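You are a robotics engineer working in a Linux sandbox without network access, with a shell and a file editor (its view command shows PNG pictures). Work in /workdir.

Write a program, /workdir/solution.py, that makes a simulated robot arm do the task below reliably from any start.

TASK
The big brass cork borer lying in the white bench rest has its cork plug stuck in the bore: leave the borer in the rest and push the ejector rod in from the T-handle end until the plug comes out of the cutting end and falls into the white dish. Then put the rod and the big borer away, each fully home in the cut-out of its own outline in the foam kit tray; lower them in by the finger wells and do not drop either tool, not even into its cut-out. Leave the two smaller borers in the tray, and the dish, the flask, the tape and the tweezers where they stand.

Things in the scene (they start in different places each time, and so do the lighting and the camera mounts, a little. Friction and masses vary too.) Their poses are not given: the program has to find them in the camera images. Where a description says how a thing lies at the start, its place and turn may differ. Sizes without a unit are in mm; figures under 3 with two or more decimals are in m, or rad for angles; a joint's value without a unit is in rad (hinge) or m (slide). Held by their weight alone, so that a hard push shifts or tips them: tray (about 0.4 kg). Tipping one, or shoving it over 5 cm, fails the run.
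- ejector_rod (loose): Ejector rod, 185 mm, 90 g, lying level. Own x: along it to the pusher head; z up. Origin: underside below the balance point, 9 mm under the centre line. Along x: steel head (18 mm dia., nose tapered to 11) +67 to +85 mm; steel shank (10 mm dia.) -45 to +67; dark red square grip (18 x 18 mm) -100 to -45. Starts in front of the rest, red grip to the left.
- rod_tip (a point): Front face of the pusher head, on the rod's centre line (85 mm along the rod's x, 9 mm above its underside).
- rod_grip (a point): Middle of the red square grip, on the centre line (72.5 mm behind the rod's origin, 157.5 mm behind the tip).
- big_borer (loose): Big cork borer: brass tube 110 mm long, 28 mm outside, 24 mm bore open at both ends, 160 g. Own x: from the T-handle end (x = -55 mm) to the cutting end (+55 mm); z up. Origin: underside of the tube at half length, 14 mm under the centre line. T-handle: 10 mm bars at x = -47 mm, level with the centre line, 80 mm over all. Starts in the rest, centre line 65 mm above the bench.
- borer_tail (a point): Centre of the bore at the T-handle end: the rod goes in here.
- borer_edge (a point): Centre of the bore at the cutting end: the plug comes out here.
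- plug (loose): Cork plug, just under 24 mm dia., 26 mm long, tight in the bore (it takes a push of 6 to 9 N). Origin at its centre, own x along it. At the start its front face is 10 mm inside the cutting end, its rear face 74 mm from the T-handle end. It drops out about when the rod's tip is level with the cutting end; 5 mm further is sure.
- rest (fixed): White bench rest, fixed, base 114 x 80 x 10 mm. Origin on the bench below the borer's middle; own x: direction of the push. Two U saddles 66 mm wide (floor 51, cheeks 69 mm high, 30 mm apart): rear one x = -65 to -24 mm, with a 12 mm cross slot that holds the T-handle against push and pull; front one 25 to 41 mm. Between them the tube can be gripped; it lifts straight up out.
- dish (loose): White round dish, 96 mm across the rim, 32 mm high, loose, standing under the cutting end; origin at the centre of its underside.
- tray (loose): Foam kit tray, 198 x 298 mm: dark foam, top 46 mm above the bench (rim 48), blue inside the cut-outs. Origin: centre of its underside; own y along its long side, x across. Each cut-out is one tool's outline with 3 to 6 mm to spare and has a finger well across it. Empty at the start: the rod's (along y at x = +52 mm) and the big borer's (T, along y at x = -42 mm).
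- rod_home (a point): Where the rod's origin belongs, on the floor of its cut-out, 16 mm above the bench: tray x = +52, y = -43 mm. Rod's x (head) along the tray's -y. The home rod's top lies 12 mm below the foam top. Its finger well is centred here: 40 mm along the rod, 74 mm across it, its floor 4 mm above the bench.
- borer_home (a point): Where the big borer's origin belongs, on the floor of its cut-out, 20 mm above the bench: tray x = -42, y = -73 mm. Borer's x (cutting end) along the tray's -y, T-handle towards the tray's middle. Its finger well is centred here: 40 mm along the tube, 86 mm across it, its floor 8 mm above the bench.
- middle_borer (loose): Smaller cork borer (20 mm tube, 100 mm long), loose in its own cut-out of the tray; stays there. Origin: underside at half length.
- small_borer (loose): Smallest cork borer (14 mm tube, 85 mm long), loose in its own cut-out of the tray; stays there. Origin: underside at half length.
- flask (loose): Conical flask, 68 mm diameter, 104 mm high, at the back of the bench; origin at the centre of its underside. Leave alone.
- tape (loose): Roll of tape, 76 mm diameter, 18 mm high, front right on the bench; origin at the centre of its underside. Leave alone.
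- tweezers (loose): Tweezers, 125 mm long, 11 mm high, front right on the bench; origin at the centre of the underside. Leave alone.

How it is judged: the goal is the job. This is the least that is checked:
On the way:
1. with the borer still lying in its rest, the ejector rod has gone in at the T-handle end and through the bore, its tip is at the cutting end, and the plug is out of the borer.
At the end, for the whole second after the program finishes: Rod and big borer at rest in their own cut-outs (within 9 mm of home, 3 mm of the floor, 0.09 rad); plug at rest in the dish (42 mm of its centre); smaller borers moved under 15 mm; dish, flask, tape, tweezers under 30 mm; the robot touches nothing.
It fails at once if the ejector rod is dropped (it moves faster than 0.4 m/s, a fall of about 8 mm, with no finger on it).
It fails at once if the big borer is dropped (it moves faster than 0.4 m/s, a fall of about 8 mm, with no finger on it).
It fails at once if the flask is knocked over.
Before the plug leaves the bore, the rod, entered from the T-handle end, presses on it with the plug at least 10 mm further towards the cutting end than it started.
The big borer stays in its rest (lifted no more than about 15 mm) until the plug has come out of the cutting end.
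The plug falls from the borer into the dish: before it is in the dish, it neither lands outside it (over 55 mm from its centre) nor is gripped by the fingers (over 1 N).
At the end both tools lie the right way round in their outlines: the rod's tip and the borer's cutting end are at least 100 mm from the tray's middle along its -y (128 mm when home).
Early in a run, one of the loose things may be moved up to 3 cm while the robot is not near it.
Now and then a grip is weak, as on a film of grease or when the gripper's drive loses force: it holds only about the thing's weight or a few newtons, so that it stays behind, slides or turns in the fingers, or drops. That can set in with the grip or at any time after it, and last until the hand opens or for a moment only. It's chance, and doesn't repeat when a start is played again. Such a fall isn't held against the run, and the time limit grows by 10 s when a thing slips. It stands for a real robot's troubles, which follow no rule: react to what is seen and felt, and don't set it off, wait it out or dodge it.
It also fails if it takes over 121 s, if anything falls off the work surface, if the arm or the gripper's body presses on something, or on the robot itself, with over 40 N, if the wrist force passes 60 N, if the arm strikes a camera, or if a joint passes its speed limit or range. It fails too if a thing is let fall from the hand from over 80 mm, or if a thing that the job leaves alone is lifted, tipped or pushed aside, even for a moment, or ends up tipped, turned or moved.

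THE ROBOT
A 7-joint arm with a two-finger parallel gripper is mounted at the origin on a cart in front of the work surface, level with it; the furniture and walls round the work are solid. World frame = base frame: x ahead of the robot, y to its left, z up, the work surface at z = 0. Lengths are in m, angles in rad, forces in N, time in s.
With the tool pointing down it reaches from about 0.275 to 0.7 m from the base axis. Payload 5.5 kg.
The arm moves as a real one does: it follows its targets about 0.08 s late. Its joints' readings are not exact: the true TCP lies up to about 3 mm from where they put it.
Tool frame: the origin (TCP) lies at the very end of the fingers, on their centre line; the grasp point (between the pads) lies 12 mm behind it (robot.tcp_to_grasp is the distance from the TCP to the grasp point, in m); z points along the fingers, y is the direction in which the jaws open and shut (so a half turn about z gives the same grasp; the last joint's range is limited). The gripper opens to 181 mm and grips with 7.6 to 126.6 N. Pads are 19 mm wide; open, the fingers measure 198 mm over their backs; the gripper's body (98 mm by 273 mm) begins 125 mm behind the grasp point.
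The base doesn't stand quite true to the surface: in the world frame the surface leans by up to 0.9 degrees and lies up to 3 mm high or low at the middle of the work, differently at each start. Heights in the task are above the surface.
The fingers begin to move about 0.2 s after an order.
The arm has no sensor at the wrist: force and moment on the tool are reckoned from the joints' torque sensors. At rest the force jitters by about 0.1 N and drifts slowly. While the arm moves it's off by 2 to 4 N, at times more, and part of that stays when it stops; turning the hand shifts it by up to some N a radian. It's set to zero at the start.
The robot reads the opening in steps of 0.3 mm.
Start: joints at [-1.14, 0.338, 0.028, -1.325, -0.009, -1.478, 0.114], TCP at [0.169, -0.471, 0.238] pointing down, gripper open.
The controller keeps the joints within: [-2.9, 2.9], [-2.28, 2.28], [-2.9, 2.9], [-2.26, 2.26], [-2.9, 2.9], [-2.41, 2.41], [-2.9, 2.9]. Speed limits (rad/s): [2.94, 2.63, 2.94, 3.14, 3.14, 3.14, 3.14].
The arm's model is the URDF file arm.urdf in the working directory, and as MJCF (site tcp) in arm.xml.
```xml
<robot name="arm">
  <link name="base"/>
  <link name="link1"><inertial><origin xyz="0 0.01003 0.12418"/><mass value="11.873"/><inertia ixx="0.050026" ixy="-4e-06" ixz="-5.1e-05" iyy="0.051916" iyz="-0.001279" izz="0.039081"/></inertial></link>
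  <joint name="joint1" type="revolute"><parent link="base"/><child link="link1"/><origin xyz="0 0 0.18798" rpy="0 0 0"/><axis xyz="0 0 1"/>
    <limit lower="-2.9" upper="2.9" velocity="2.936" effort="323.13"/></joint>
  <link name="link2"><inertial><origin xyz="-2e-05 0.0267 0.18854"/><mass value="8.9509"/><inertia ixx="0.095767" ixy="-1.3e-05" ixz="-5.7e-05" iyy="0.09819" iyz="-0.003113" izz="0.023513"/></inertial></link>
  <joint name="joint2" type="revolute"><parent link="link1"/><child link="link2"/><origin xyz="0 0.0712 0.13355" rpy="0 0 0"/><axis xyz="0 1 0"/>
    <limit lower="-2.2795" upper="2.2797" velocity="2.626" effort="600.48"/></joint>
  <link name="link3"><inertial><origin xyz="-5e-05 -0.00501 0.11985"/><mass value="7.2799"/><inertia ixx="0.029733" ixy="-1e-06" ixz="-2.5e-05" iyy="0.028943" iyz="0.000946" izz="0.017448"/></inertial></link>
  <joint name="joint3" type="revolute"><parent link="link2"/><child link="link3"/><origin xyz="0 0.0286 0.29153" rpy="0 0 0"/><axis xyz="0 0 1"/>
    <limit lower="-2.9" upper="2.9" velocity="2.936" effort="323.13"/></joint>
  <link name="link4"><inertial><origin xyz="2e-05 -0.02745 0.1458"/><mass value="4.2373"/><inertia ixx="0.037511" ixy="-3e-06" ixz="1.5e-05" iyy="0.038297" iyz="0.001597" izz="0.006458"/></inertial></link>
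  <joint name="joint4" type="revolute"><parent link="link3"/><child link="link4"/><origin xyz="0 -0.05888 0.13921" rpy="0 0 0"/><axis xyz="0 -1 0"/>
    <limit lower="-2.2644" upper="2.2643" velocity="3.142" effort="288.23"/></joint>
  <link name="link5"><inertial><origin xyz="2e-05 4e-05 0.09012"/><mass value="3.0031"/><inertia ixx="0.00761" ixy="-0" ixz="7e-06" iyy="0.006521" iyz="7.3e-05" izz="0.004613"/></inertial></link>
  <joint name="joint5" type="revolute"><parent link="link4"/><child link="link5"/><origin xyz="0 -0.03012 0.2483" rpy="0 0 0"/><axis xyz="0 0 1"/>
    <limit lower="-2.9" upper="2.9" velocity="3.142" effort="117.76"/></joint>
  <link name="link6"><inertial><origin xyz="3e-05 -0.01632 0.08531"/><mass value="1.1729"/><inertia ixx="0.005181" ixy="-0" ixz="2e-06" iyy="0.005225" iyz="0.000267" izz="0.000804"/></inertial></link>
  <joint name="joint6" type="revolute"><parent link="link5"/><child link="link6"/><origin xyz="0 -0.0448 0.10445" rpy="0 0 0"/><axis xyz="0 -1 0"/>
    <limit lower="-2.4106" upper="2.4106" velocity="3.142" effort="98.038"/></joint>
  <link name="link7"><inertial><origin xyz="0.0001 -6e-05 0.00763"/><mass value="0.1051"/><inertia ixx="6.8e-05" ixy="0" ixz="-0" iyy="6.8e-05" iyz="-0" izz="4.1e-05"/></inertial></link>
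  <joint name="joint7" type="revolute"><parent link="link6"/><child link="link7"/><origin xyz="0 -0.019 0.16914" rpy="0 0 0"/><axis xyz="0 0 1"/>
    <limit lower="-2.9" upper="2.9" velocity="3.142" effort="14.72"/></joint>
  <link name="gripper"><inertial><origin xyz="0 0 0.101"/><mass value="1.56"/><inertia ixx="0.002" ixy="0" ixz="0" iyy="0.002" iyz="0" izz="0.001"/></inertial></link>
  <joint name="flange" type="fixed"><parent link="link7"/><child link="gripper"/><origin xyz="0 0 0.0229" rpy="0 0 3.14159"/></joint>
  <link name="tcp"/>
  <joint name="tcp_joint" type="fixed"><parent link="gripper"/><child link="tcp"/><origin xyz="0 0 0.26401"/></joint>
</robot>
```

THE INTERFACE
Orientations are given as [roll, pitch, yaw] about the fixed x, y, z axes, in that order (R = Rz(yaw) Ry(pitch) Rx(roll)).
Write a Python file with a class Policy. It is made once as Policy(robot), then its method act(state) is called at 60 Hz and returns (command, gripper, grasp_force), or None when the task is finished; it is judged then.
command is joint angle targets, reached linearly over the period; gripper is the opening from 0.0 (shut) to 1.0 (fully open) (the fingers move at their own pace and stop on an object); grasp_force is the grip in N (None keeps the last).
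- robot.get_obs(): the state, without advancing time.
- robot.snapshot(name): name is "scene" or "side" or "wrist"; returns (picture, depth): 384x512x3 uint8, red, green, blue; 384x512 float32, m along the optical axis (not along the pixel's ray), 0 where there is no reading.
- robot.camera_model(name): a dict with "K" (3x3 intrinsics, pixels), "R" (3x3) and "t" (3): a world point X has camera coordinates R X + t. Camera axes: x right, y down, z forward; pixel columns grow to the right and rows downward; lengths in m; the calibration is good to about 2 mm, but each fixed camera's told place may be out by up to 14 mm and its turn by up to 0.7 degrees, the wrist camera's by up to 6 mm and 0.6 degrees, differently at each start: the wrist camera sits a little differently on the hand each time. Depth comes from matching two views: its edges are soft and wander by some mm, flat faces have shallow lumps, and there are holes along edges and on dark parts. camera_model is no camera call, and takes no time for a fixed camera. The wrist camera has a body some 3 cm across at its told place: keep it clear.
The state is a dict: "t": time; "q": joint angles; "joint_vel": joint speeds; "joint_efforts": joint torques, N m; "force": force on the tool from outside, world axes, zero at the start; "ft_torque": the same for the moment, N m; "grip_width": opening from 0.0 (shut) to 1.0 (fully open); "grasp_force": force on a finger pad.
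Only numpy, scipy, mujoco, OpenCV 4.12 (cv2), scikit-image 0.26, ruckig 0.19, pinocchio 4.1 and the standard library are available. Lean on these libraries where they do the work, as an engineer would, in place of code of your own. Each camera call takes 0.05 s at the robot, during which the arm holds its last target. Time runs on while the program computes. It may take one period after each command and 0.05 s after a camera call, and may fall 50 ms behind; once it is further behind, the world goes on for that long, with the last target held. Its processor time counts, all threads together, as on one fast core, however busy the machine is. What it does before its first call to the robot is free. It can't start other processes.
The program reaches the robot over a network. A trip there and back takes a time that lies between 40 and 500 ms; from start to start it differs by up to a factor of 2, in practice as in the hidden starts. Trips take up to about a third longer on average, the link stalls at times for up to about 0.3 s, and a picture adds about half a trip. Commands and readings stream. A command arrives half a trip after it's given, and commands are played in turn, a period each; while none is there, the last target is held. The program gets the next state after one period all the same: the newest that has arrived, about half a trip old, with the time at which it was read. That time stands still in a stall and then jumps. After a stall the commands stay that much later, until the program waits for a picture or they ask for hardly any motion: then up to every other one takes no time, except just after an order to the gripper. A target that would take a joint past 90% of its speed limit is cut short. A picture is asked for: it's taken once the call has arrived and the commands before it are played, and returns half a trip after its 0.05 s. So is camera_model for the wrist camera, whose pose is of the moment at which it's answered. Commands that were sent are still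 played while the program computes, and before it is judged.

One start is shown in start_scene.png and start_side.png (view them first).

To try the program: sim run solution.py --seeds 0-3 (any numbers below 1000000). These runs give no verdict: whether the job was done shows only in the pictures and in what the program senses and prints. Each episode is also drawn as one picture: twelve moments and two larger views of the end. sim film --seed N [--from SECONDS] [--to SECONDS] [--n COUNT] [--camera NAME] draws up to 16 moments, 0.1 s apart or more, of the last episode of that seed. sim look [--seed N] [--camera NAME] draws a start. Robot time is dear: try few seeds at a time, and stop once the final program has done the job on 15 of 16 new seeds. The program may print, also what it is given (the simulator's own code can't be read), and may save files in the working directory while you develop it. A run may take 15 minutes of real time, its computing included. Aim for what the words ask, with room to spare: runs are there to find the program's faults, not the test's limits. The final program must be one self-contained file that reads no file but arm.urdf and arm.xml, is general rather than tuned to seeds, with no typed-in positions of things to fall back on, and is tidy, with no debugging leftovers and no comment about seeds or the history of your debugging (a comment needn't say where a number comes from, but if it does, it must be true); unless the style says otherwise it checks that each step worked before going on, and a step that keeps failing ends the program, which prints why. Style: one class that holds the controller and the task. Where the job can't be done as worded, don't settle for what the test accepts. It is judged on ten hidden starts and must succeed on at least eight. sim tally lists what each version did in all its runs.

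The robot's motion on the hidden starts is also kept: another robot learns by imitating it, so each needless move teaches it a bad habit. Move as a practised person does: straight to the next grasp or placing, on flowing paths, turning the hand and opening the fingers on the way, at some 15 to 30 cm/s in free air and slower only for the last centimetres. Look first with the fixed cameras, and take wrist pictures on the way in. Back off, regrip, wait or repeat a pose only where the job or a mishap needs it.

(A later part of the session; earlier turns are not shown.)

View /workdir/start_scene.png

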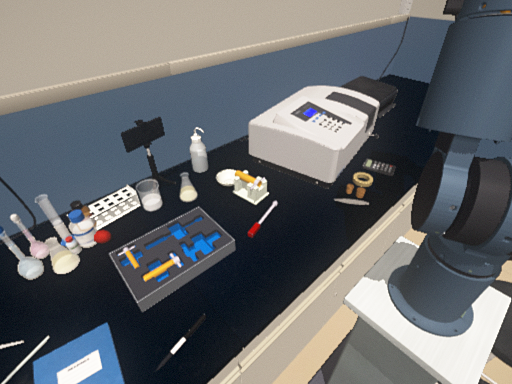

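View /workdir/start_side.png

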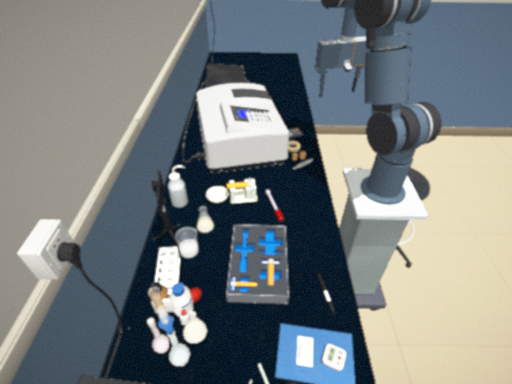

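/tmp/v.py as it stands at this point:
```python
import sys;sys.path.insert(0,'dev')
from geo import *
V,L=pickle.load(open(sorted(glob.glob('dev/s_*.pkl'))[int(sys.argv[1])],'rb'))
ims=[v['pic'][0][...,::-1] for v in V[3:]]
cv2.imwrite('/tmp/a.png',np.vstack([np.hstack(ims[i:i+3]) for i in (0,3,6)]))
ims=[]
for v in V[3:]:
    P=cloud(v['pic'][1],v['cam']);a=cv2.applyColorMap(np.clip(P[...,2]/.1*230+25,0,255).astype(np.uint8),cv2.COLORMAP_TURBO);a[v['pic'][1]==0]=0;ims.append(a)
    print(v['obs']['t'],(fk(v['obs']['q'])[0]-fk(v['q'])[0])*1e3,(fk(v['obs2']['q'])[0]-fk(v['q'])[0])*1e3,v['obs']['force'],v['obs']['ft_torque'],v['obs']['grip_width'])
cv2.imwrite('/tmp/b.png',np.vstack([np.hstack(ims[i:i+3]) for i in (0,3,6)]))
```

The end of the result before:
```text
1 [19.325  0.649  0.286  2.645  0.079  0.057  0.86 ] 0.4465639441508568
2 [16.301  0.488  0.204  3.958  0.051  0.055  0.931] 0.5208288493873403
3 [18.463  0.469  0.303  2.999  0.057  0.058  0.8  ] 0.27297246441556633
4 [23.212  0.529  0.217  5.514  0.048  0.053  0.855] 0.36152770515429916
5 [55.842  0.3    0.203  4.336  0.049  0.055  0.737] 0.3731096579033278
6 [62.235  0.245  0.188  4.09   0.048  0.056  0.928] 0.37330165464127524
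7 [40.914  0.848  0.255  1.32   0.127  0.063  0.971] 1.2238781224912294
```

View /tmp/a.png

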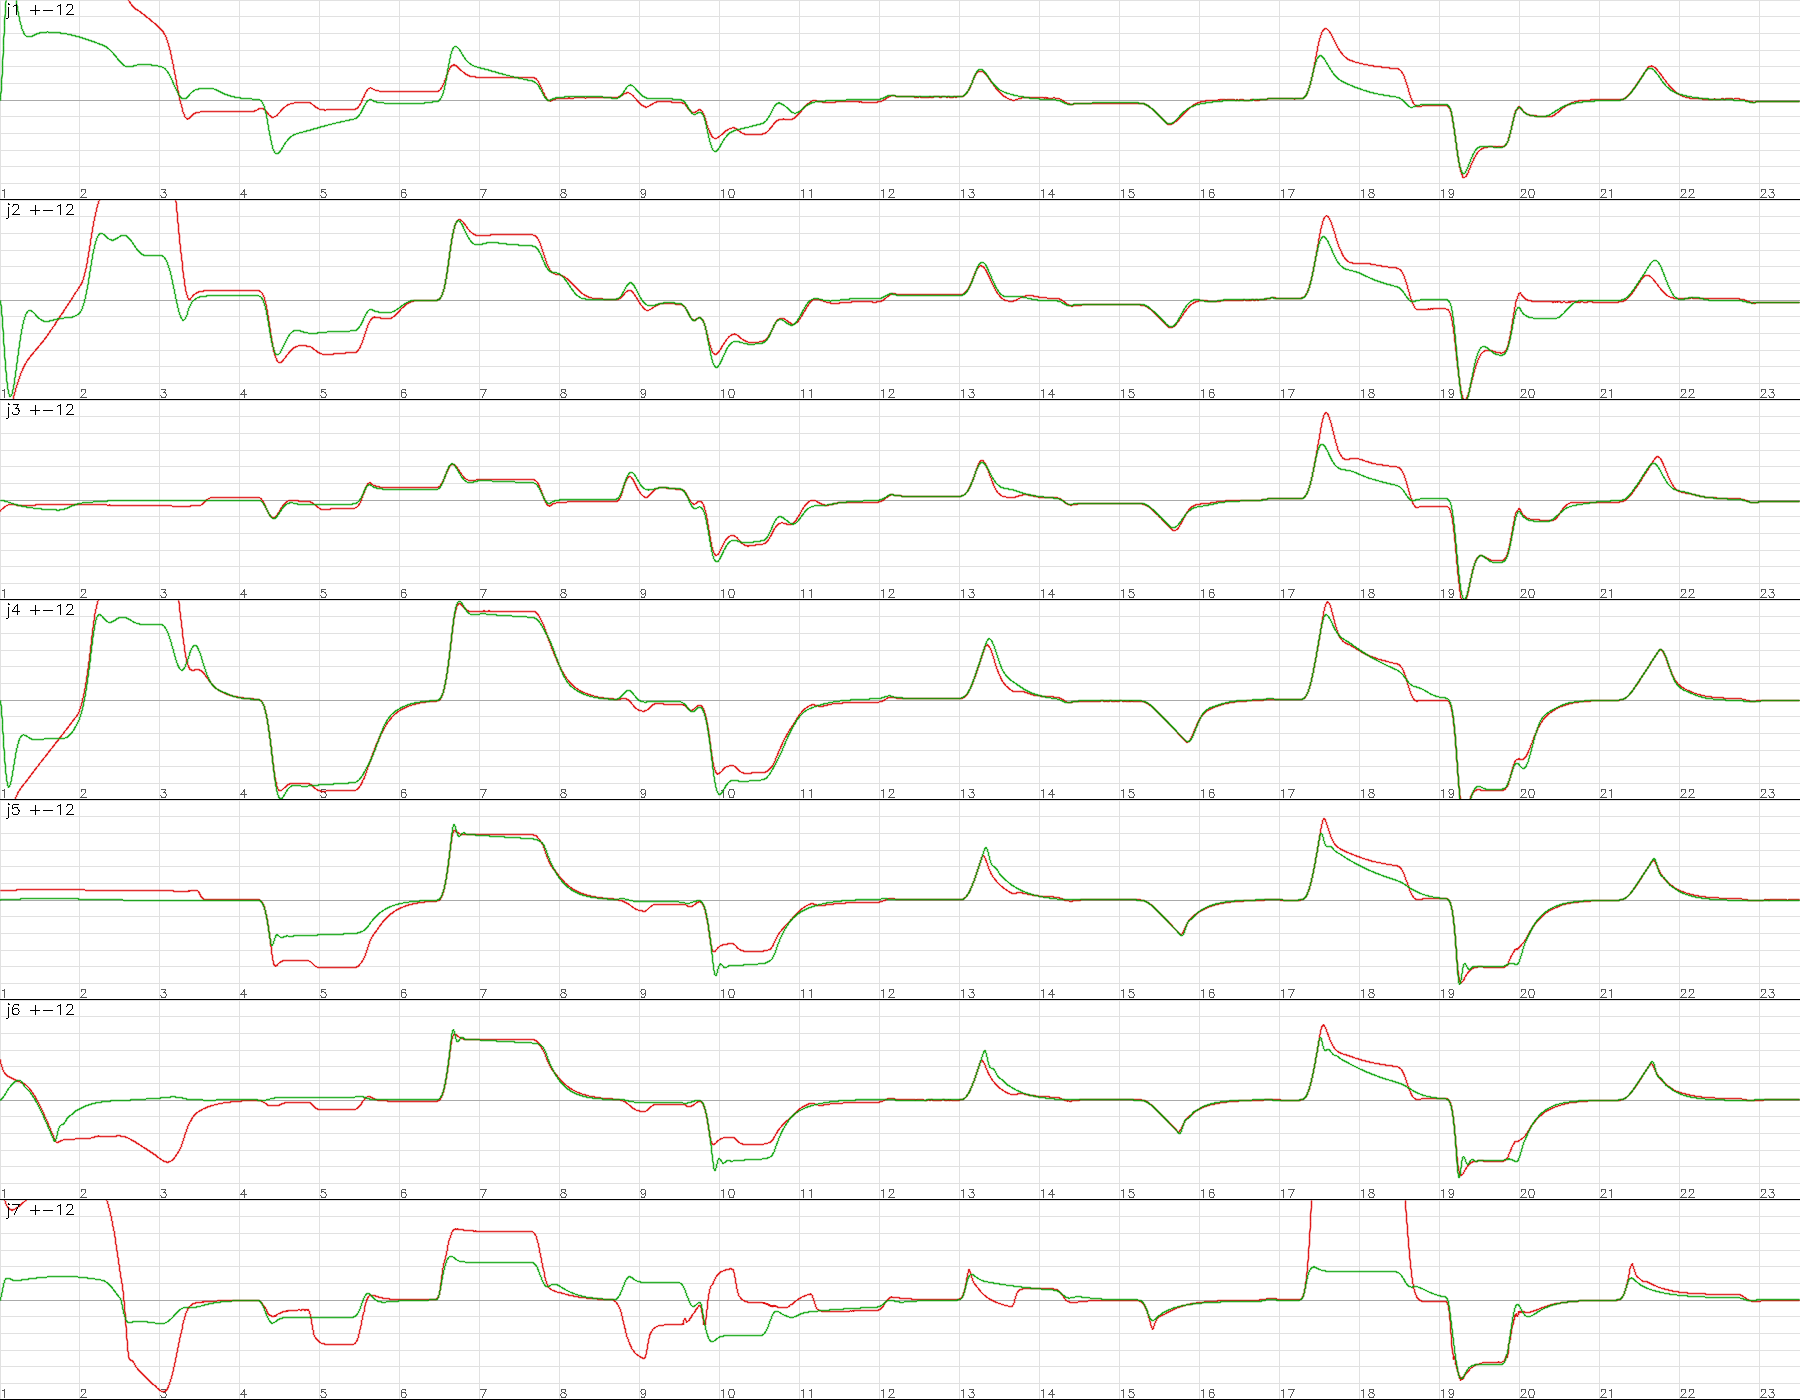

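```bash
cd /workdir; cat > solution.py <<'E'
"""Push the plug out of the big cork borer, then put the rod and the borer away in the kit tray.

The fixed cameras give rough places and a map of what stands in the way. The wrist camera,
calibrated on the hand itself, gives exact poses by fitting each thing's edges and faces.

Poses are 4x4 matrices. The hand frame lies at the TCP with z up along the fingers, x towards
the wrist camera and y across the jaws. The tools' frames lie on their centre lines.
"""
from types import SimpleNamespace

import cv2
import mujoco
import numpy as np
from scipy import ndimage
from scipy.spatial.transform import Rotation

RATE = 60
TOOL_TO_HAND = np.diag([1.0, -1.0, -1.0])

# Joint servos: friction and inertia expressed as the target error that overcomes them, and an
# integrator that works at low speed only.
JOINT_FRICTION = np.array([2.7, 3.8, 3.0, 5.3, 4.1, 3.9, 2.5]) * 1e-3
JOINT_INERTIA = np.array([2.7, 3.7, 2.9, 1.9, 0.3, 0.3, 0.0]) * 1e-3
INTEGRATOR_TIME, INTEGRATOR_SPEED = 0.21, 0.05

# Speeds, m/s and rad/s.
FREE, NEAR, FINE, TURN = 0.28, 0.12, 0.045, 1.4

# The hand, in the hand frame.
JAW_SPAN = 0.181
FINGER_FRONT, BODY_FRONT, BODY_EDGE = 0.0105, 0.0328, 0.155
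BODY_UNDERSIDE = np.array([[x, y, 0.137] for x in (-0.049, 0.0, 0.049)
                           for y in np.linspace(-0.137, 0.137, 13)])
FINGER_TIPS = np.array([[0.0, y, 0.0] for y in (-0.03, 0.0, 0.03)])

# The things, along their own axes.
ROD_TIP, ROD_GRIP = 0.085, -0.0725
BORE_END, BORE_HEIGHT = 0.055, 0.065
FOAM_TOP, TRAY_RIM = 0.046, 0.048
TRAY_HALF = np.array([0.099, 0.149])
# Cut-outs as rectangles round the tool's home: from x, to x, half width.
ROD_CUTS = [(0.063, 0.089, 0.012), (-0.041, 0.063, 0.008), (-0.104, -0.041, 0.012),
            (-0.02, 0.02, 0.037)]
BORER_CUTS = [(-0.061, 0.061, 0.017), (-0.055, -0.039, 0.043), (-0.02, 0.02, 0.043)]
DARK_BAND = 0.008

# Colour weights that rise into each material.
RED, BRASS, BLUE, GREY = (1, -1, 0), (1, 0, -1), (-1, 0, 1), (1, 0, 0)

MAP_CELL, MAP_CORNER, MAP_SHAPE = 0.01, np.array([-0.2, -0.9]), (130, 180)
TRIES = 4


class Policy:
    def __init__(self, robot):
        cv2.setNumThreads(1)
        self.robot = robot
        self.model = mujoco.MjModel.from_xml_path("arm.xml")
        self.data = mujoco.MjData(self.model)
        self.rod, self.borer = self.make_rod(), self.make_borer()
        self.tray = self.make_tray()

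        self.state = robot.get_obs()
        self.q = self.state["q"].copy()
        self.q_before, self.speed_before = self.q.copy(), np.zeros(7)
        self.integrator = np.zeros(7)
        self.still_since = self.state["t"]
        self.hand = self.forward(self.q)
        self.opening, self.squeeze = JAW_SPAN, 25.0
        self.bench = np.eye(4)
        self.steps = self.task()

    def act(self, state):
        self.state = state
        try:
            next(self.steps)
        except StopIteration:
            return None
        except RuntimeError as trouble:
            print("Stopped:", trouble)
            return None
        return self.q + self.feed_forward(), self.opening / JAW_SPAN, self.squeeze

    #TASK

    # ---------------------------------------------------------------- cameras

    def calibrate(self):
        """Find how the wrist camera sits on the hand from the open fingers and the body."""
        told = self.robot.camera_model("wrist")
        self.wrist_k = told["K"]
        self.mount = np.linalg.inv(self.hand) @ self.camera_pose(told)
        view = self.wrist_view()
        seen = self.apply(np.linalg.inv(view.hand), view.points[view.depth > 0])
        x, y, z = seen.T
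        body = seen[(z > BODY_EDGE + 0.012) & (abs(x - BODY_FRONT) < 0.01)][::40]
        fingers = seen[(z > 0.02) & (z < 0.055) & (abs(abs(y) - JAW_SPAN / 2) < 0.018)]
        if len(body) < 50 or len(fingers) < 100:
            raise RuntimeError("the wrist camera doesn't see the hand")
        edge = self.edges([(BODY_FRONT, s, BODY_EDGE) for s in np.linspace(-0.025, 0.025, 60) - 0.02],
                          (0, 1, 0), (0, 0, -1), GREY)
        hand = self.frame((np.median(body[:, 0]) - BODY_FRONT, 0, 0))
        for tolerance in (0.004, 0.002, 0.001, 0.0005, 0.0003, 0.0003, 0.0003):
            b, f = (self.apply(np.linalg.inv(hand), p) for p in (body, fingers))
            off_front, off_pad = f[:, 0] - FINGER_FRONT, abs(f[:, 1]) - JAW_SPAN / 2
            on_pad = -off_pad > off_front
            normals = np.where(on_pad[:, None], np.outer(np.sign(f[:, 1]), (0, 1, 0)), (1, 0, 0))
            rows = [(b, np.tile((1, 0, 0), (len(b), 1)), b[:, 0] - BODY_FRONT),
                    (f, normals, np.where(on_pad, off_pad, off_front))]
            rows += 3 * [self.match_edges(view, view.hand @ hand, edge, max(tolerance, 0.001))]
            hand = self.improve(hand, rows, tolerance, np.eye(4), (0.003,) * 3 + (0.004,) * 3)
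        self.mount = np.linalg.inv(hand) @ self.mount

    def wrist_view(self):
        picture, depth = self.robot.snapshot("wrist")
        self.state = self.robot.get_obs()
        hand = self.forward(self.state["q"])
        view = self.make_view(picture, depth, self.wrist_k, hand @ self.mount)
        view.hand = hand
        return view

    def fixed_view(self, name):
        """A fixed camera's view, with the camera turned and shifted so that the bench fits."""
        told = self.robot.camera_model(name)
        view = self.make_view(*self.robot.snapshot(name), told["K"], self.camera_pose(told))
        x, y = view.points[..., 0], view.points[..., 1]
        bench = self.find_bench(view, (x > 0.275) & (np.hypot(x, y) < 0.8), 0.003)
        correction = self.frame((0, 0, self.bench_height(bench[:2, 3]))) \
            @ self.frame((*bench[:2, 3], 0)) @ np.linalg.inv(bench)
        view.camera = correction @ view.camera
        view.points = self.apply(correction, view.points)
        return view

    def make_view(self, picture, depth, k, camera):
        rows, columns = np.indices(depth.shape, dtype=np.float32)
        local = np.dstack([(columns - k[0, 2]) / k[0, 0] * depth,
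                           (rows - k[1, 2]) / k[1, 1] * depth, depth])
        nearest = cv2.erode(np.where(depth > 0, depth, np.float32(9)), np.ones((5, 5), np.uint8))
        return SimpleNamespace(rgb=cv2.GaussianBlur(picture.astype(np.float32), (0, 0), 0.6),
                               depth=depth, smooth=cv2.medianBlur(depth, 3), nearest=nearest,
                               k=k, camera=camera, points=self.apply(camera, local))

    def project(self, view, points):
        """Pixels and depths of world points, and whether they are in the picture."""
        local = self.apply(np.linalg.inv(view.camera), points)
        pixels = (local @ view.k.T)[..., :2] / np.maximum(local[..., 2:], 1e-3)
        inside = np.all((pixels > 2) & (pixels < np.array(view.depth.shape[::-1]) - 3), axis=-1)
        return pixels, local[..., 2], inside

    @staticmethod
    def sample(image, pixels, how=cv2.INTER_NEAREST):
        grid = pixels.reshape(len(pixels), -1, 2).astype(np.float32)
        return cv2.remap(image, grid, None, how).reshape(pixels.shape[:-1] + image.shape[2:])

    # ---------------------------------------------------------------- rough detection

    def find_bench(self, view, where=True, noise=0.001):
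        """A frame on the bench plane in the middle of what is seen of it."""
        points = view.points[::4, ::4][((view.depth > 0) & where)[::4, ::4]]
        points = points[abs(points[:, 2]) < 0.035]
        if len(points) < 200:
            raise RuntimeError("the bench isn't in view")
        middle = points[:, :2].mean(axis=0)
        terms = np.c_[points[:, :2] - middle, np.ones(len(points))]
        plane = np.array([0, 0, np.median(points[:, 2])])
        for scale in noise * np.array([8, 4, 3, 2, 2, 1.5, 1.5, 1, 1, 1]):
            weighted = terms / (1 + ((points[:, 2] - terms @ plane) / scale) ** 2)[:, None] ** 2
            plane = np.linalg.solve(weighted.T @ terms, weighted.T @ points[:, 2])
        return self.frame((*middle, plane[2]), (plane[1], -plane[0], 0))

    def blobs(self, view, mask):
        """Patches of a colour near the bench: middle, long axis, length, width and area."""
        x, y, z = np.moveaxis(view.points, -1, 0)
        near = (view.depth > 0) & (z > -0.02) & (z < 0.15) & (x > 0.2) & (np.hypot(x, y) < 0.85)
        count, labels, stats, _ = cv2.connectedComponentsWithStats(mask.astype(np.uint8))
        for label in 1 + np.flatnonzero(stats[1:count, cv2.CC_STAT_AREA] > 20):
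            patch = (labels == label) & near
            if patch.sum() < 15:
                continue
            points, depth = view.points[patch], view.depth[patch]
            points = points[abs(depth - np.median(depth)) < 0.06]
            middle = points.mean(axis=0)
            spread, axes = np.linalg.eigh(np.cov(points.T))
            width, length = np.sqrt(12 * spread[1:])
            area = len(points) * (np.median(depth) / view.k[0, 0]) ** 2
            yield SimpleNamespace(middle=middle, axis=axes[:, 2], length=length, width=width, area=area)

    def guess_rod(self, view):
        """Rough poses of the rod: a red block, with a thin bright ridge leading off it."""
        red, green, blue = np.moveaxis(view.rgb, -1, 0)
        is_red = (red - np.maximum(green, blue) > 0.3 * red) & (red > 45) & (green - blue < 0.13 * red)
        yaw, pitch = (a.ravel() for a in np.meshgrid(np.radians(np.arange(0, 360, 3)),
                                                     np.radians(np.arange(-32, 33, 4))))
        turns = Rotation.from_euler("xyz", np.c_[0 * yaw, pitch, yaw]).as_matrix()
        along, across = turns[:, None, :, 0], turns[:, None, :, 1]
        guesses = []
        for blob in self.blobs(view, is_red):
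            if not (0.02 < blob.length < 0.1 and blob.area > 2e-4):
                continue
            grip = blob.middle - (0, 0, 0.007)
            pixels = self.project(view, grip + along * np.linspace(-0.024, 0.024, 7)[:, None])[0]
            on_grip = self.sample(is_red.astype(np.float32), pixels).mean(axis=1)
            shank = grip + along * np.linspace(0.033, 0.15, 14)[:, None]
            pixels, depth, inside = self.project(view, shank)
            sides = [self.project(view, shank + s * across)[0] for s in (-0.013, 0.013)]
            seen = self.sample(view.smooth, pixels)
            brighter = self.sample(red, pixels) - np.maximum(*(self.sample(red, s) for s in sides))
            raised = np.minimum(*(self.sample(view.smooth, s) for s in sides)) - seen
            match = np.exp(-((depth - 0.004 - seen) / (0.003 + 0.04 * depth ** 2)) ** 2)
            on_shank = (inside * match * np.clip(np.maximum(brighter / 60, raised / 0.008), 0, 1)).mean(axis=1)
            score = on_shank + 0.5 * on_grip - 0.15 * abs(pitch)
            best = score.argmax()
            pose = self.frame(grip, (0, pitch[best], yaw[best])) @ self.frame((-ROD_GRIP, 0, 0))
            if on_shank[best] > 0.05:
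                guesses.append((score[best], pose))
        return [pose for _, pose in sorted(guesses, key=lambda guess: -guess[0])]

    def guess_borer(self, view):
        """Rough poses of brass tubes, the largest first, each both ways round."""
        red, green, blue = np.moveaxis(view.rgb, -1, 0)
        is_brass = (green - blue > 0.17 * red) & (red - blue > 0.25 * red) & (red > 60)
        guesses = []
        for blob in sorted(self.blobs(view, is_brass), key=lambda blob: -blob.area):
            if 0.055 < blob.length < 0.135 and blob.width < 0.6 * blob.length:
                for x, y, z in (blob.axis, -blob.axis):
                    pose = self.frame(blob.middle - (0, 0, 0.01), (0, -np.arcsin(z), np.arctan2(y, x)))
                    guesses.append(pose @ self.frame((-0.007, 0, 0)))
        return guesses

    def guess_tray(self, view, around, reach, yaws):
        """Rough pose of the tray: the best match of its blue cut-outs in a top-down picture."""
        cell, half = 0.004, 0.17
        grid = np.arange(-reach - half, reach + half, cell)
        x, y = np.meshgrid(around[0] + grid, around[1] + grid, indexing="ij")
        level = self.bench_height(around) + FOAM_TOP - DARK_BAND
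        pixels = self.project(view, np.dstack([x, y, np.full_like(x, level)]))[0]
        blue = self.sample(np.clip(view.rgb @ np.float32(BLUE) - 35, 0, 40), pixels, cv2.INTER_LINEAR)
        blue -= 0.5 * self.sample(view.rgb[..., 2], pixels).clip(0, 40) * (blue == 0)
        best = (-np.inf, None)
        for yaw in yaws:
            middle = (np.array(self.tray.pattern.shape) - 1) / 2
            turn = cv2.getRotationMatrix2D(middle, np.degrees(yaw), 1)
            scores = cv2.matchTemplate(blue, cv2.warpAffine(self.tray.pattern, turn, self.tray.pattern.shape),
                                       cv2.TM_CCORR)
            i, j = np.unravel_index(scores.argmax(), scores.shape)
            if scores[i, j] > best[0]:
                place = np.array([x[i, j], y[i, j]]) + cell * middle
                best = (scores[i, j], self.on_bench(place, 0, yaw))
        return best[1]

    # ---------------------------------------------------------------- model fitting

    def fit(self, view, thing, guess, slack):
        """Fit a thing's model from a guess that is good to `slack` (m and rad, in its own axes).

        Returns the pose and the share of the model's visible parts that agree with the view.
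        """
        pose = guess
        for reach in (0.008, 0.006, 0.004, 0.003, 0.002, 0.002):
            reach = min(reach, max(0.002, 2 * max(slack[:3])))
            rows = [self.match_edges(view, pose, thing.edges, reach),
                    self.match_faces(view, pose, thing.faces)]
            for tolerance in (reach / 2, reach / 4):
                moved = self.improve(pose, rows, tolerance, guess, slack)
                step = np.linalg.inv(pose) @ moved
                rows = [(p, n, gap - np.sum(n * (self.apply(step, p) - p), axis=1)) for p, n, gap in rows]
                pose = moved
        shares = [np.sum(abs(gap) < 0.0013) / max(len(gap), len(part) / 4)
                  for (_, _, gap), part in zip(rows, (thing.edges, thing.faces))]
        return pose, min(shares)

    def match_edges(self, view, pose, edges, reach):
        """For each visible model edge: its place, outward normal and gap to the colour edge."""
        points, tangents, outwards, halves, colours = (edges[:, i:i + 3] for i in range(0, 15, 3))
        eye = self.apply(np.linalg.inv(pose), view.camera[:3, 3])
        normals = np.cross(tangents, points - eye)
        normals *= (np.sign(np.sum(normals * outwards, axis=1)) / np.linalg.norm(normals, axis=1))[:, None]
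        points = points + normals * (edges[:, 15] + np.sum(halves * abs(normals), axis=1))[:, None]
        pixels, depth, inside = self.project(view, self.apply(pose, points))
        visible = inside & (self.sample(view.nearest, pixels) > depth - 0.022)

        step = np.median(depth) / view.k[0, 0] / 2
        offsets = step * np.arange(-int(reach / step) - 3, int(reach / step) + 4)
        lines = self.apply(pose, points[:, None] + offsets[:, None] * normals[:, None])
        pixels, _, inside = self.project(view, lines)
        profile = np.einsum("ijk,ik->ij", self.sample(view.rgb, pixels, cv2.INTER_LINEAR), colours)
        fall = (profile[:, :-4] - profile[:, 4:]) * (inside[:, :-4] & inside[:, 4:])
        either_way = np.all(colours == GREY, axis=1)[:, None]
        fall = np.where(either_way, np.maximum(fall, -0.6 * fall), fall)
        offsets = offsets[2:-2]
        peak = 1 + (fall * np.exp(-0.5 * (offsets / reach) ** 2))[:, 1:-1].argmax(axis=1)
        before, top, after = (fall[np.arange(len(peak)), peak + i] for i in (-1, 0, 1))
        gaps = offsets[peak] + step * np.clip(
            0.5 * (after - before) / np.maximum(2 * top - before - after, 1e-3), -1, 1)
        gaps[top < 5] = 1.0
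        return points[visible], normals[visible], gaps[visible]

    def match_faces(self, view, pose, faces):
        """For each visible model face point: its place, normal and gap to the depth picture."""
        points, normals = faces[:, :3], faces[:, 3:]
        rays = points - self.apply(np.linalg.inv(pose), view.camera[:3, 3])
        pixels, depth, inside = self.project(view, self.apply(pose, points))
        seen = self.sample(view.smooth, pixels)
        facing = np.sum(rays * normals, axis=1)
        visible = inside & (seen > depth - 0.022) & (facing < -0.6 * np.linalg.norm(rays, axis=1))
        return points[visible], normals[visible], (facing * (seen / depth - 1))[visible]

    def improve(self, pose, rows, tolerance, prior, slack):
        """One robust Gauss-Newton step that closes the point-to-plane gaps in `rows`."""
        points, normals, gaps = (np.concatenate(part) for part in zip(*rows))
        jacobian = np.c_[normals, np.cross(points, normals)]
        weighted = jacobian / (1 + (gaps / tolerance) ** 2)[:, None] ** 2 / 0.0015 ** 2
        back = np.linalg.inv(pose) @ prior
        pull = np.r_[back[:3, 3], Rotation.from_matrix(back[:3, :3]).as_rotvec()]
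        stiffness = 1 / np.square(slack)
        step = np.linalg.solve(weighted.T @ jacobian + np.diag(stiffness), weighted.T @ gaps + stiffness * pull)
        return pose @ self.frame(step[:3], step[3:])

    # ---------------------------------------------------------------- models of the things

    @staticmethod
    def edges(points, tangent, outward, colour, radius=0.0, half=(0, 0, 0)):
        """Outline samples of a body that reaches `radius` plus a box `half` out from the points."""
        return np.array([[*point, *tangent, *outward, *half, *colour, radius] for point in points])

    def flanks(self, xs, colour, **size):
        return np.vstack([self.edges([(x, 0, 0) for x in xs], (1, 0, 0), (0, side, 0), colour, **size)
                          for side in (-1, 1)])

    def ends(self, x, way, ys, colour, height):
        return self.edges([(x, y, 0) for y in ys], (0, 1, 0), (way, 0, 0), colour, half=(0, 0, height))

    def make_rod(self):
        shank, grip = np.arange(-0.04, 0.063, 0.004), np.arange(-0.095, -0.048, 0.004)
        beside_shank = (-0.0075, -0.007, -0.0065, 0.0065, 0.007, 0.0075)
        edges = [self.flanks(shank, GREY, radius=0.005),
                 self.flanks(grip, RED, half=(0, 0.009, 0.009)),
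                 self.flanks((0.069, 0.071, 0.073), GREY, radius=0.009),
                 self.ends(-0.1, -1, np.linspace(-0.006, 0.006, 7), RED, 0.009),
                 self.ends(-0.045, 1, beside_shank, RED, 0.009),
                 self.ends(0.067, -1, beside_shank, GREY, 0.0055),
                 self.ends(ROD_TIP, 1, np.linspace(-0.003, 0.003, 7), GREY, 0.005)]
        faces = [(x, 0, 0.005, 0, 0, 1) for x in np.arange(-0.038, 0.061, 0.002)]
        faces += [(x, y, 0.009, 0, 0, 1) for x in grip for y in (-0.004, 0, 0.004)]
        return SimpleNamespace(
            name="rod", edges=np.vstack(edges), faces=np.array(faces), guess=self.guess_rod,
            axis=np.linspace(-0.1, ROD_TIP, 14), radius=0.009, cuts=ROD_CUTS, pose=None,
            home=self.frame((0.052, -0.043, 0.025), (0, 0, -np.pi / 2)))

    def make_borer(self):
        tube = np.arange(-0.036, 0.047, 0.003)
        bars = np.r_[np.arange(-0.037, -0.018, 0.002), np.arange(0.019, 0.038, 0.002)]
        edges = [self.flanks(tube, BRASS, radius=0.014),
                 self.ends(BORE_END, 1, np.linspace(-0.005, 0.005, 9), BRASS, 0.012),
                 self.edges([(-0.04, 0.014 * np.sin(a), 0.014 * np.cos(a)) for a in np.linspace(-0.6, 0.6, 11)],
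                            (0, 1, 0), (-1, 0, 0), BRASS)]
        faces = [(x, 0.014 * np.sin(a), 0.014 * np.cos(a), 0, np.sin(a), np.cos(a))
                 for x in tube[::2] for a in (-0.4, 0, 0.4)]
        faces += [(-0.047, y, 0.005, 0, 0, 1) for y in bars]
        return SimpleNamespace(
            name="borer", edges=np.vstack(edges), faces=np.array(faces), guess=self.guess_borer,
            axis=np.linspace(-BORE_END, BORE_END, 9), radius=0.014, cuts=BORER_CUTS, pose=None,
            home=self.frame((-0.042, -0.073, 0.034), (0, 0, -np.pi / 2)))

    def make_tray(self):
        """The outlines of the two empty cut-outs, the foam round them, and a pattern of both."""
        def distance_to_cuts(points):
            distances = []
            for tool in (self.rod, self.borer):
                x, y, _ = np.moveaxis(self.apply(np.linalg.inv(tool.home), points), -1, 0)
                distances += [np.maximum(np.maximum(a - x, x - b), abs(y) - w) for a, b, w in tool.cuts]
            return np.min(distances, axis=0)

        edges = []
        for tool in (self.rod, self.borer):
            lift = FOAM_TOP - DARK_BAND / 2 - tool.home[2, 3]
            for a, b, w in tool.cuts:
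                xs, ys = np.arange(a + 0.005, b - 0.004, 0.004), np.arange(0.005 - w, w - 0.004, 0.004)
                walls = [([(x, s * w, lift) for x in xs], (1, 0, 0), (0, s, 0)) for s in (-1, 1)]
                walls += [([(x, y, lift) for y in ys], (0, 1, 0), (s, 0, 0)) for x, s in ((a, -1), (b, 1))]
                for points, tangent, outward in walls:
                    points = self.apply(tool.home, np.array(points))
                    tangent, outward = tool.home[:3, :3] @ tangent, tool.home[:3, :3] @ outward
                    points = points[distance_to_cuts(points + 0.004 * outward) > 0.0035]
                    if len(points):
                        edges.append(self.edges(points, tangent, outward, BLUE, half=(0, 0, -DARK_BAND / 2)))
        grid = np.dstack([*np.mgrid[-42:43, -42:43] * 0.004, np.full((85, 85), FOAM_TOP)])
        distance = distance_to_cuts(grid)
        foam = (distance > 0.005) & np.all(abs(grid[..., :2]) < TRAY_HALF - 0.008, axis=-1)
        foam &= (grid[..., 1] < -0.004) | ((grid[..., 0] > 0.01) & (grid[..., 1] < 0.07))
        faces = grid[::2, ::2][foam[::2, ::2]]
        return SimpleNamespace(edges=np.vstack(edges), faces=np.c_[faces, np.tile((0, 0, 1), (len(faces), 1))],
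                               pattern=np.float32((distance < 0) - 0.6 * foam), pose=None)

    # ---------------------------------------------------------------- geometry

    @staticmethod
    def frame(place=(0, 0, 0), angles=(0, 0, 0)):
        pose = np.eye(4)
        pose[:3, :3] = Rotation.from_euler("xyz", angles).as_matrix()
        pose[:3, 3] = place
        return pose

    @staticmethod
    def angles(pose):
        return Rotation.from_matrix(pose[:3, :3]).as_euler("xyz")

    @staticmethod
    def apply(pose, points):
        return np.asarray(points) @ pose[:3, :3].T + pose[:3, 3]

    @staticmethod
    def camera_pose(told):
        pose = np.eye(4)
        pose[:3, :3], pose[:3, 3] = told["R"].T, -told["R"].T @ told["t"]
        return pose

    def bench_height(self, place):
        normal, origin = self.bench[:3, 2], self.bench[:3, 3]
        return origin[2] - (np.asarray(place)[..., :2] - origin[:2]) @ normal[:2] / normal[2]

    def on_bench(self, place, height, yaw):
        """A pose parallel to the bench, `height` above it."""
        pose = self.bench @ self.frame(angles=(0, 0, yaw))
        pose[:3, 3] = (place[0], place[1], self.bench_height(place) + height)
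        return pose

    def forward(self, q):
        self.data.qpos[:] = q
        mujoco.mj_kinematics(self.model, self.data)
        hand = np.eye(4)
        hand[:3, :3] = self.data.site("tcp").xmat.reshape(3, 3) @ TOOL_TO_HAND
        hand[:3, 3] = self.data.site("tcp").xpos
        return hand
E
cat > dev/off.py <<'E'
import sys;sys.path.insert(0,'.');sys.path.insert(0,'dev')
import pickle,glob,time,numpy as np,cv2
import solution as S
np.set_printoptions(precision=2,suppress=True,linewidth=220)
class Fake:
    def __init__(s,V): s.V=V;s.i=2
    def get_obs(s): return s.V[s.i]['obs']
    def v(s,n): return s.V[{'scene':0,'side':1}.get(n,s.i)]
    def snapshot(s,n): return s.v(n)['pic']
    def camera_model(s,n): return s.v(n)['cam']
class P(S.Policy):
    def task(s): yield
def load(f):
    V=pickle.load(open(f,'rb'))
    if isinstance(V,dict): V=[dict(pic=V[n][0],cam=V[n][1],obs=V['obs']) for n in('scene','side','wrist')]
    else: V=V[0]
    r=Fake(V);p=P(r);return r,p
def six(p,T): return np.r_[T[:3,3],p.angles(T)]*1e3
def draw(p,view,items):
    im=cv2.resize(view.rgb.astype(np.uint8)[...,::-1],None,fx=2,fy=2,interpolation=cv2.INTER_CUBIC)
    for th,T in items:
        for rows,col in((p.match_edges(view,T,th.edges,.002),(0,255,0)),(p.match_faces(view,T,th.faces),(255,0,255))):
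            px=p.project(view,p.apply(T,rows[0]))[0]
            for u,g in zip(px,rows[2]): cv2.circle(im,(int(u[0]*2+1),int(u[1]*2+1)),1,col if abs(g)<.0013 else (0,0,255),-1)
    return im
E
cat > /tmp/t1.py <<'E'
import sys;sys.path.insert(0,'dev')
from off import *
ims=[]
for f in sorted(glob.glob('dev/[pst]_*.pkl')):
    r,p=load(f);t=time.process_time();p.calibrate();t=time.process_time()-t
    told=np.linalg.inv(p.hand)@p.camera_pose(r.V[2]['cam']);D=p.mount@np.linalg.inv(told)
    print(f,'mount',(p.mount-told)[:3,3]*1e3,p.angles(D)*1e3,'%.3f s'%t)
    for n in('scene','side'):
        t=time.process_time();v=p.fixed_view(n);ro=p.guess_rod(v);bo=p.guess_borer(v);t1=time.process_time();tr=p.guess_tray(v,(.5,0),.5,np.arange(-.6,.61,.06));t2=time.process_time()
        print('  ',n,[six(p,a)[[0,1,2,4,5]].round() for a in ro],[six(p,a)[[0,1,2,5]].round() for a in bo[::2]],six(p,tr)[[0,1,5]],'%.2f %.2f'%(t1-t,t2-t1))
    if f[4]!='t': continue
    for r.i in range(3,len(r.V)):
        v=p.wrist_view();p.bench=p.find_bench(v);print('  ',r.i,'bench',p.bench[:2,2]*1e3,p.bench_height((.38,.12))*1e3,p.bench_height((.55,.1))*1e3);it=[]
        for th in(p.rod,p.borer):
            c=[p.fit(v,th,g,(.01,)*3+(.2,)*3) for g in th.guess(v)]
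            if c:
                T,q=max(c,key=lambda a:a[1]);it.append((th,T));print('       ',th.name,six(p,T),'h %.2f'%((T[2,3]-p.bench_height(T[:3,3]))*1e3),p.angles(np.linalg.inv(p.bench)@T)[:2]*1e3,[round(a[1],2) for a in c])
        if r.i<6: ims.append(draw(p,v,it)[:600,:800])
cv2.imwrite('/tmp/a.png',np.vstack([np.hstack(ims[:3]),np.hstack(ims[3:])]))
E
python /tmp/t1.py
```

View /tmp/a.png

```text
dev/p_176043.pkl mount [ 1.65 -2.96 -0.79] [ 0.23 -3.65 -0.97] 0.166 s
   scene [array([  494.,   155.,     4.,     0., -1885.])] [array([ 683.,   68.,   60., 3059.]), array([ 458.,  503.,   35., 1466.]), array([ 401., -240.,    4., 2103.]), array([ 551.,  541.,   36., 3042.])] [ 502.  438. -120.] 0.29 0.07
   side [array([  477.,   150.,     4.,     0., -1937.])] [array([ 669.,   63.,   56., 2966.]), array([  451.,   511.,    32., -1667.]), array([ 539.,  535.,   32., 3024.])] [ 486.  434. -120.] 0.10 0.06
dev/p_176046.pkl mount [ 2.68  2.71 -1.58] [-0.68 -2.77 -1.53] 0.152 s
   scene [array([  517.,   135.,     4.,     0., -1623.])] [array([ 502.,  477.,   33., 1544.]), array([ 634.,   37.,   58., 3086.]), array([ 593.,  520.,   33., 3103.])] [546. 414. -60.] 0.30 0.07
   side [array([  521.,   135.,     0.,     0., -1676.])] [array([ 646.,   41.,   56., 3076.]), array([  508.,   500.,    32., -1605.]), array([ 594.,  529.,   31., 3008.])] [546. 422.  -0.] 0.08 0.06
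dev/s_181732.pkl mount [-2.13  0.93  4.76] [ 0.42 -4.36 -3.35] 0.151 s
   scene [array([  538.,     8.,     4.,     0., -1466.])] [array([  517.,   400.,    33., -1498.]), array([ 681.,   14.,   59., 3073.]), array([  604.,   435.,    33., -3108.])] [570. 326.  -0.] 0.28 0.07
   side [array([  540.,   -10.,     0.,     0., -1518.])] [array([ 688.,    1.,   60., 3046.]), array([  524.,   390.,    34., -1522.]), array([  608.,   427.,    34., -3086.])] [570. 318.  60.] 0.09 0.07
dev/s_181742.pkl mount [-4.6   2.79  2.39] [ 0.07 -1.54  3.82] 0.138 s
   scene [array([  470.,    59.,    11.,   -70., -2042.])] [array([  527.,   483.,    33., -1751.]), array([ 649.,  117.,   62., 2974.]), array([ 402., -243.,    2., 2046.]), array([ 619.,  501.,   35., 2973.])] [ 558.  402. -180.] 0.31 0.06
   side [array([  464.,    59.,     6.,   -70., -2042.])] [array([ 640.,  118.,   58., 3002.]), array([ 519.,  469.,   32., 1406.]), array([ 610.,  500.,   32., 2927.])] [ 550.  406. -180.] 0.08 0.06
dev/s_181747.pkl mount [-0.26  2.3  -4.02] [ 0.78 -4.18 -2.5 ] 0.147 s
   scene [array([  456.,     1.,     7.,   -70., -1780.])] [array([  637.,   160.,    59., -3009.]), array([  466.,   510.,    35., -1609.]), array([ 401., -226.,    8., 1999.]), array([ 555.,  541.,   35., 3119.])] [510. 434.  -0.] 0.31 0.07
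   side [array([  449.,     7.,    -1.,     0., -1728.])] [array([  628.,   164.,    57., -2953.]), array([  465.,   520.,    35., -1607.]), array([ 549.,  546.,   31., 3089.])] [502. 442.  -0.] 0.10 0.10
dev/t_189625.pkl mount [-0.83 -0.3  -1.05] [-0.11 -6.97 -2.83] 0.158 s
   scene [array([  522.,    30.,     9.,   -70., -1571.])] [array([ 529.,  425.,   33., 1792.]), array([ 663.,  130.,   63., 3085.]), array([ 336., -236.,    9., 2150.]), array([  608.,   487.,    33., -2976.]), array([ 378., -231.,    6., 2095.])] [586. 374. 180.] 0.30 0.07
   side [array([  536.,    36.,     5.,     0., -1571.])] [array([ 680.,  136.,   60., 3118.]), array([  392.,  -333.,     3., -1677.]), array([ 543.,  427.,   31., 1779.]), array([  616.,   492.,    32., -2880.]), array([ 347., -245.,    1., 1497.])] [598. 382. 180.] 0.10 0.06
   3 bench [  0.17 -13.06] -1.2195770142356377 -1.5104402470105787
        rod [  517.57    17.74     6.27     4.51    15.51 -1557.5 ] h 8.84 [4.51 2.45] [np.float64(0.93)]
        borer [659.95 120.95  63.44  13.35   2.47  29.41] h 64.70 [0.29 2.67] [np.float64(0.81), np.float64(0.95)]
   4 bench [ -5.65 -12.46] -2.1732225915890657 -1.4611163861324499
        rod [  518.6     18.3      5.33    23.06    27.12 -1559.84] h 7.99 [17.27 14.73] [np.float64(0.82)]
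        borer [  675.83   122.95    64.36    -0.41     4.59 -3116.25] h 64.82 [11.9  -1.38] [np.float64(1.0), np.float64(1.0)]
   5 bench [ -7.44 -18.88] -1.7862617806133712 -0.898468530354286
        rod [  518.05    21.75     6.15     3.13    21.39 -1555.83] h 8.77 [-4.59  2.63] [np.float64(0.93)]
        borer [659.82 123.98  65.03  27.52  -6.89  22.46] h 64.65 [8.81 0.97] [np.float64(0.74), np.float64(0.99)]
   6 bench [ -5.12 -11.43] -1.9604138884966917 -1.3189588952310607
   7 bench [ -4.41 -10.05] -2.2758974849018156 -1.7266903687734465
dev/t_189683.pkl mount [ 1.   -0.2  -1.12] [ 0.23 -2.12  5.46] 0.141 s
   scene [array([  456.,    50.,     3.,     0., -1728.])] [array([ 597.,   63.,   59., 3040.]), array([ 471.,  433.,   34., 1656.]), array([ 399., -236.,    7., 2055.]), array([  557.,   483.,    33., -3098.]), array([ 443., -458.,    1., 1873.])] [522. 374.  -0.] 0.33 0.07
   side [array([  437.,    38.,     2.,     0., -1728.])] [array([ 577.,   50.,   59., 3042.]), array([ 456.,  420.,   33., 1597.]), array([ 536.,  469.,   29., 3060.])] [502. 362.  60.] 0.10 0.07
   3 bench [14.29 -0.08] -0.08229028415319409 -2.5138515685935454
        rod [  456.33    56.08     7.66   -13.43     1.39 -1744.34] h 8.83 [0.66 3.78] [np.float64(0.9)]
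        borer [571.08  62.08  61.87  -1.88  13.4    2.76] h 64.69 [-2.   -0.89] [np.float64(0.68), np.float64(0.95)]
   4 bench [6.74 2.99] -1.5200076561843443 -2.6058434855060315
        rod [ 535.22   83.62   48.46   52.56 -570.76 -415.49] h 50.92 [  59.06 -575.71] [np.float64(0.29)]
        borer [572.68  62.81  61.85  -4.87   3.18  10.74] h 64.50 [-1.95 -3.59] [np.float64(0.68), np.float64(0.98)]
   5 bench [ 2.57 -4.92] -1.5901324144221651 -2.125916568626936
        rod [  457.97    57.79     6.46    -2.77     7.92 -1743.37] h 8.56 [0.61 3.52] [np.float64(0.91)]
        borer [572.47  64.76  62.36   6.82   0.41  -7.63] h 64.71 [ 1.92 -2.2 ] [np.float64(0.68), np.float64(0.97)]
   6 bench [7.3  3.96] -1.2477679616741595 -2.4091401551881866
        rod [  457.78    56.06     7.23   -23.4     -3.2  -1744.33] h 8.79 [-16.9    1.97] [np.float64(0.94)]
   7 bench [8.1  5.63] -1.7253639494580202 -2.989541477405523
        rod [  457.4     55.85     6.98    -8.79    -6.64 -1746.57] h 8.97 [-1.8   0.32] [np.float64(0.94)]
```

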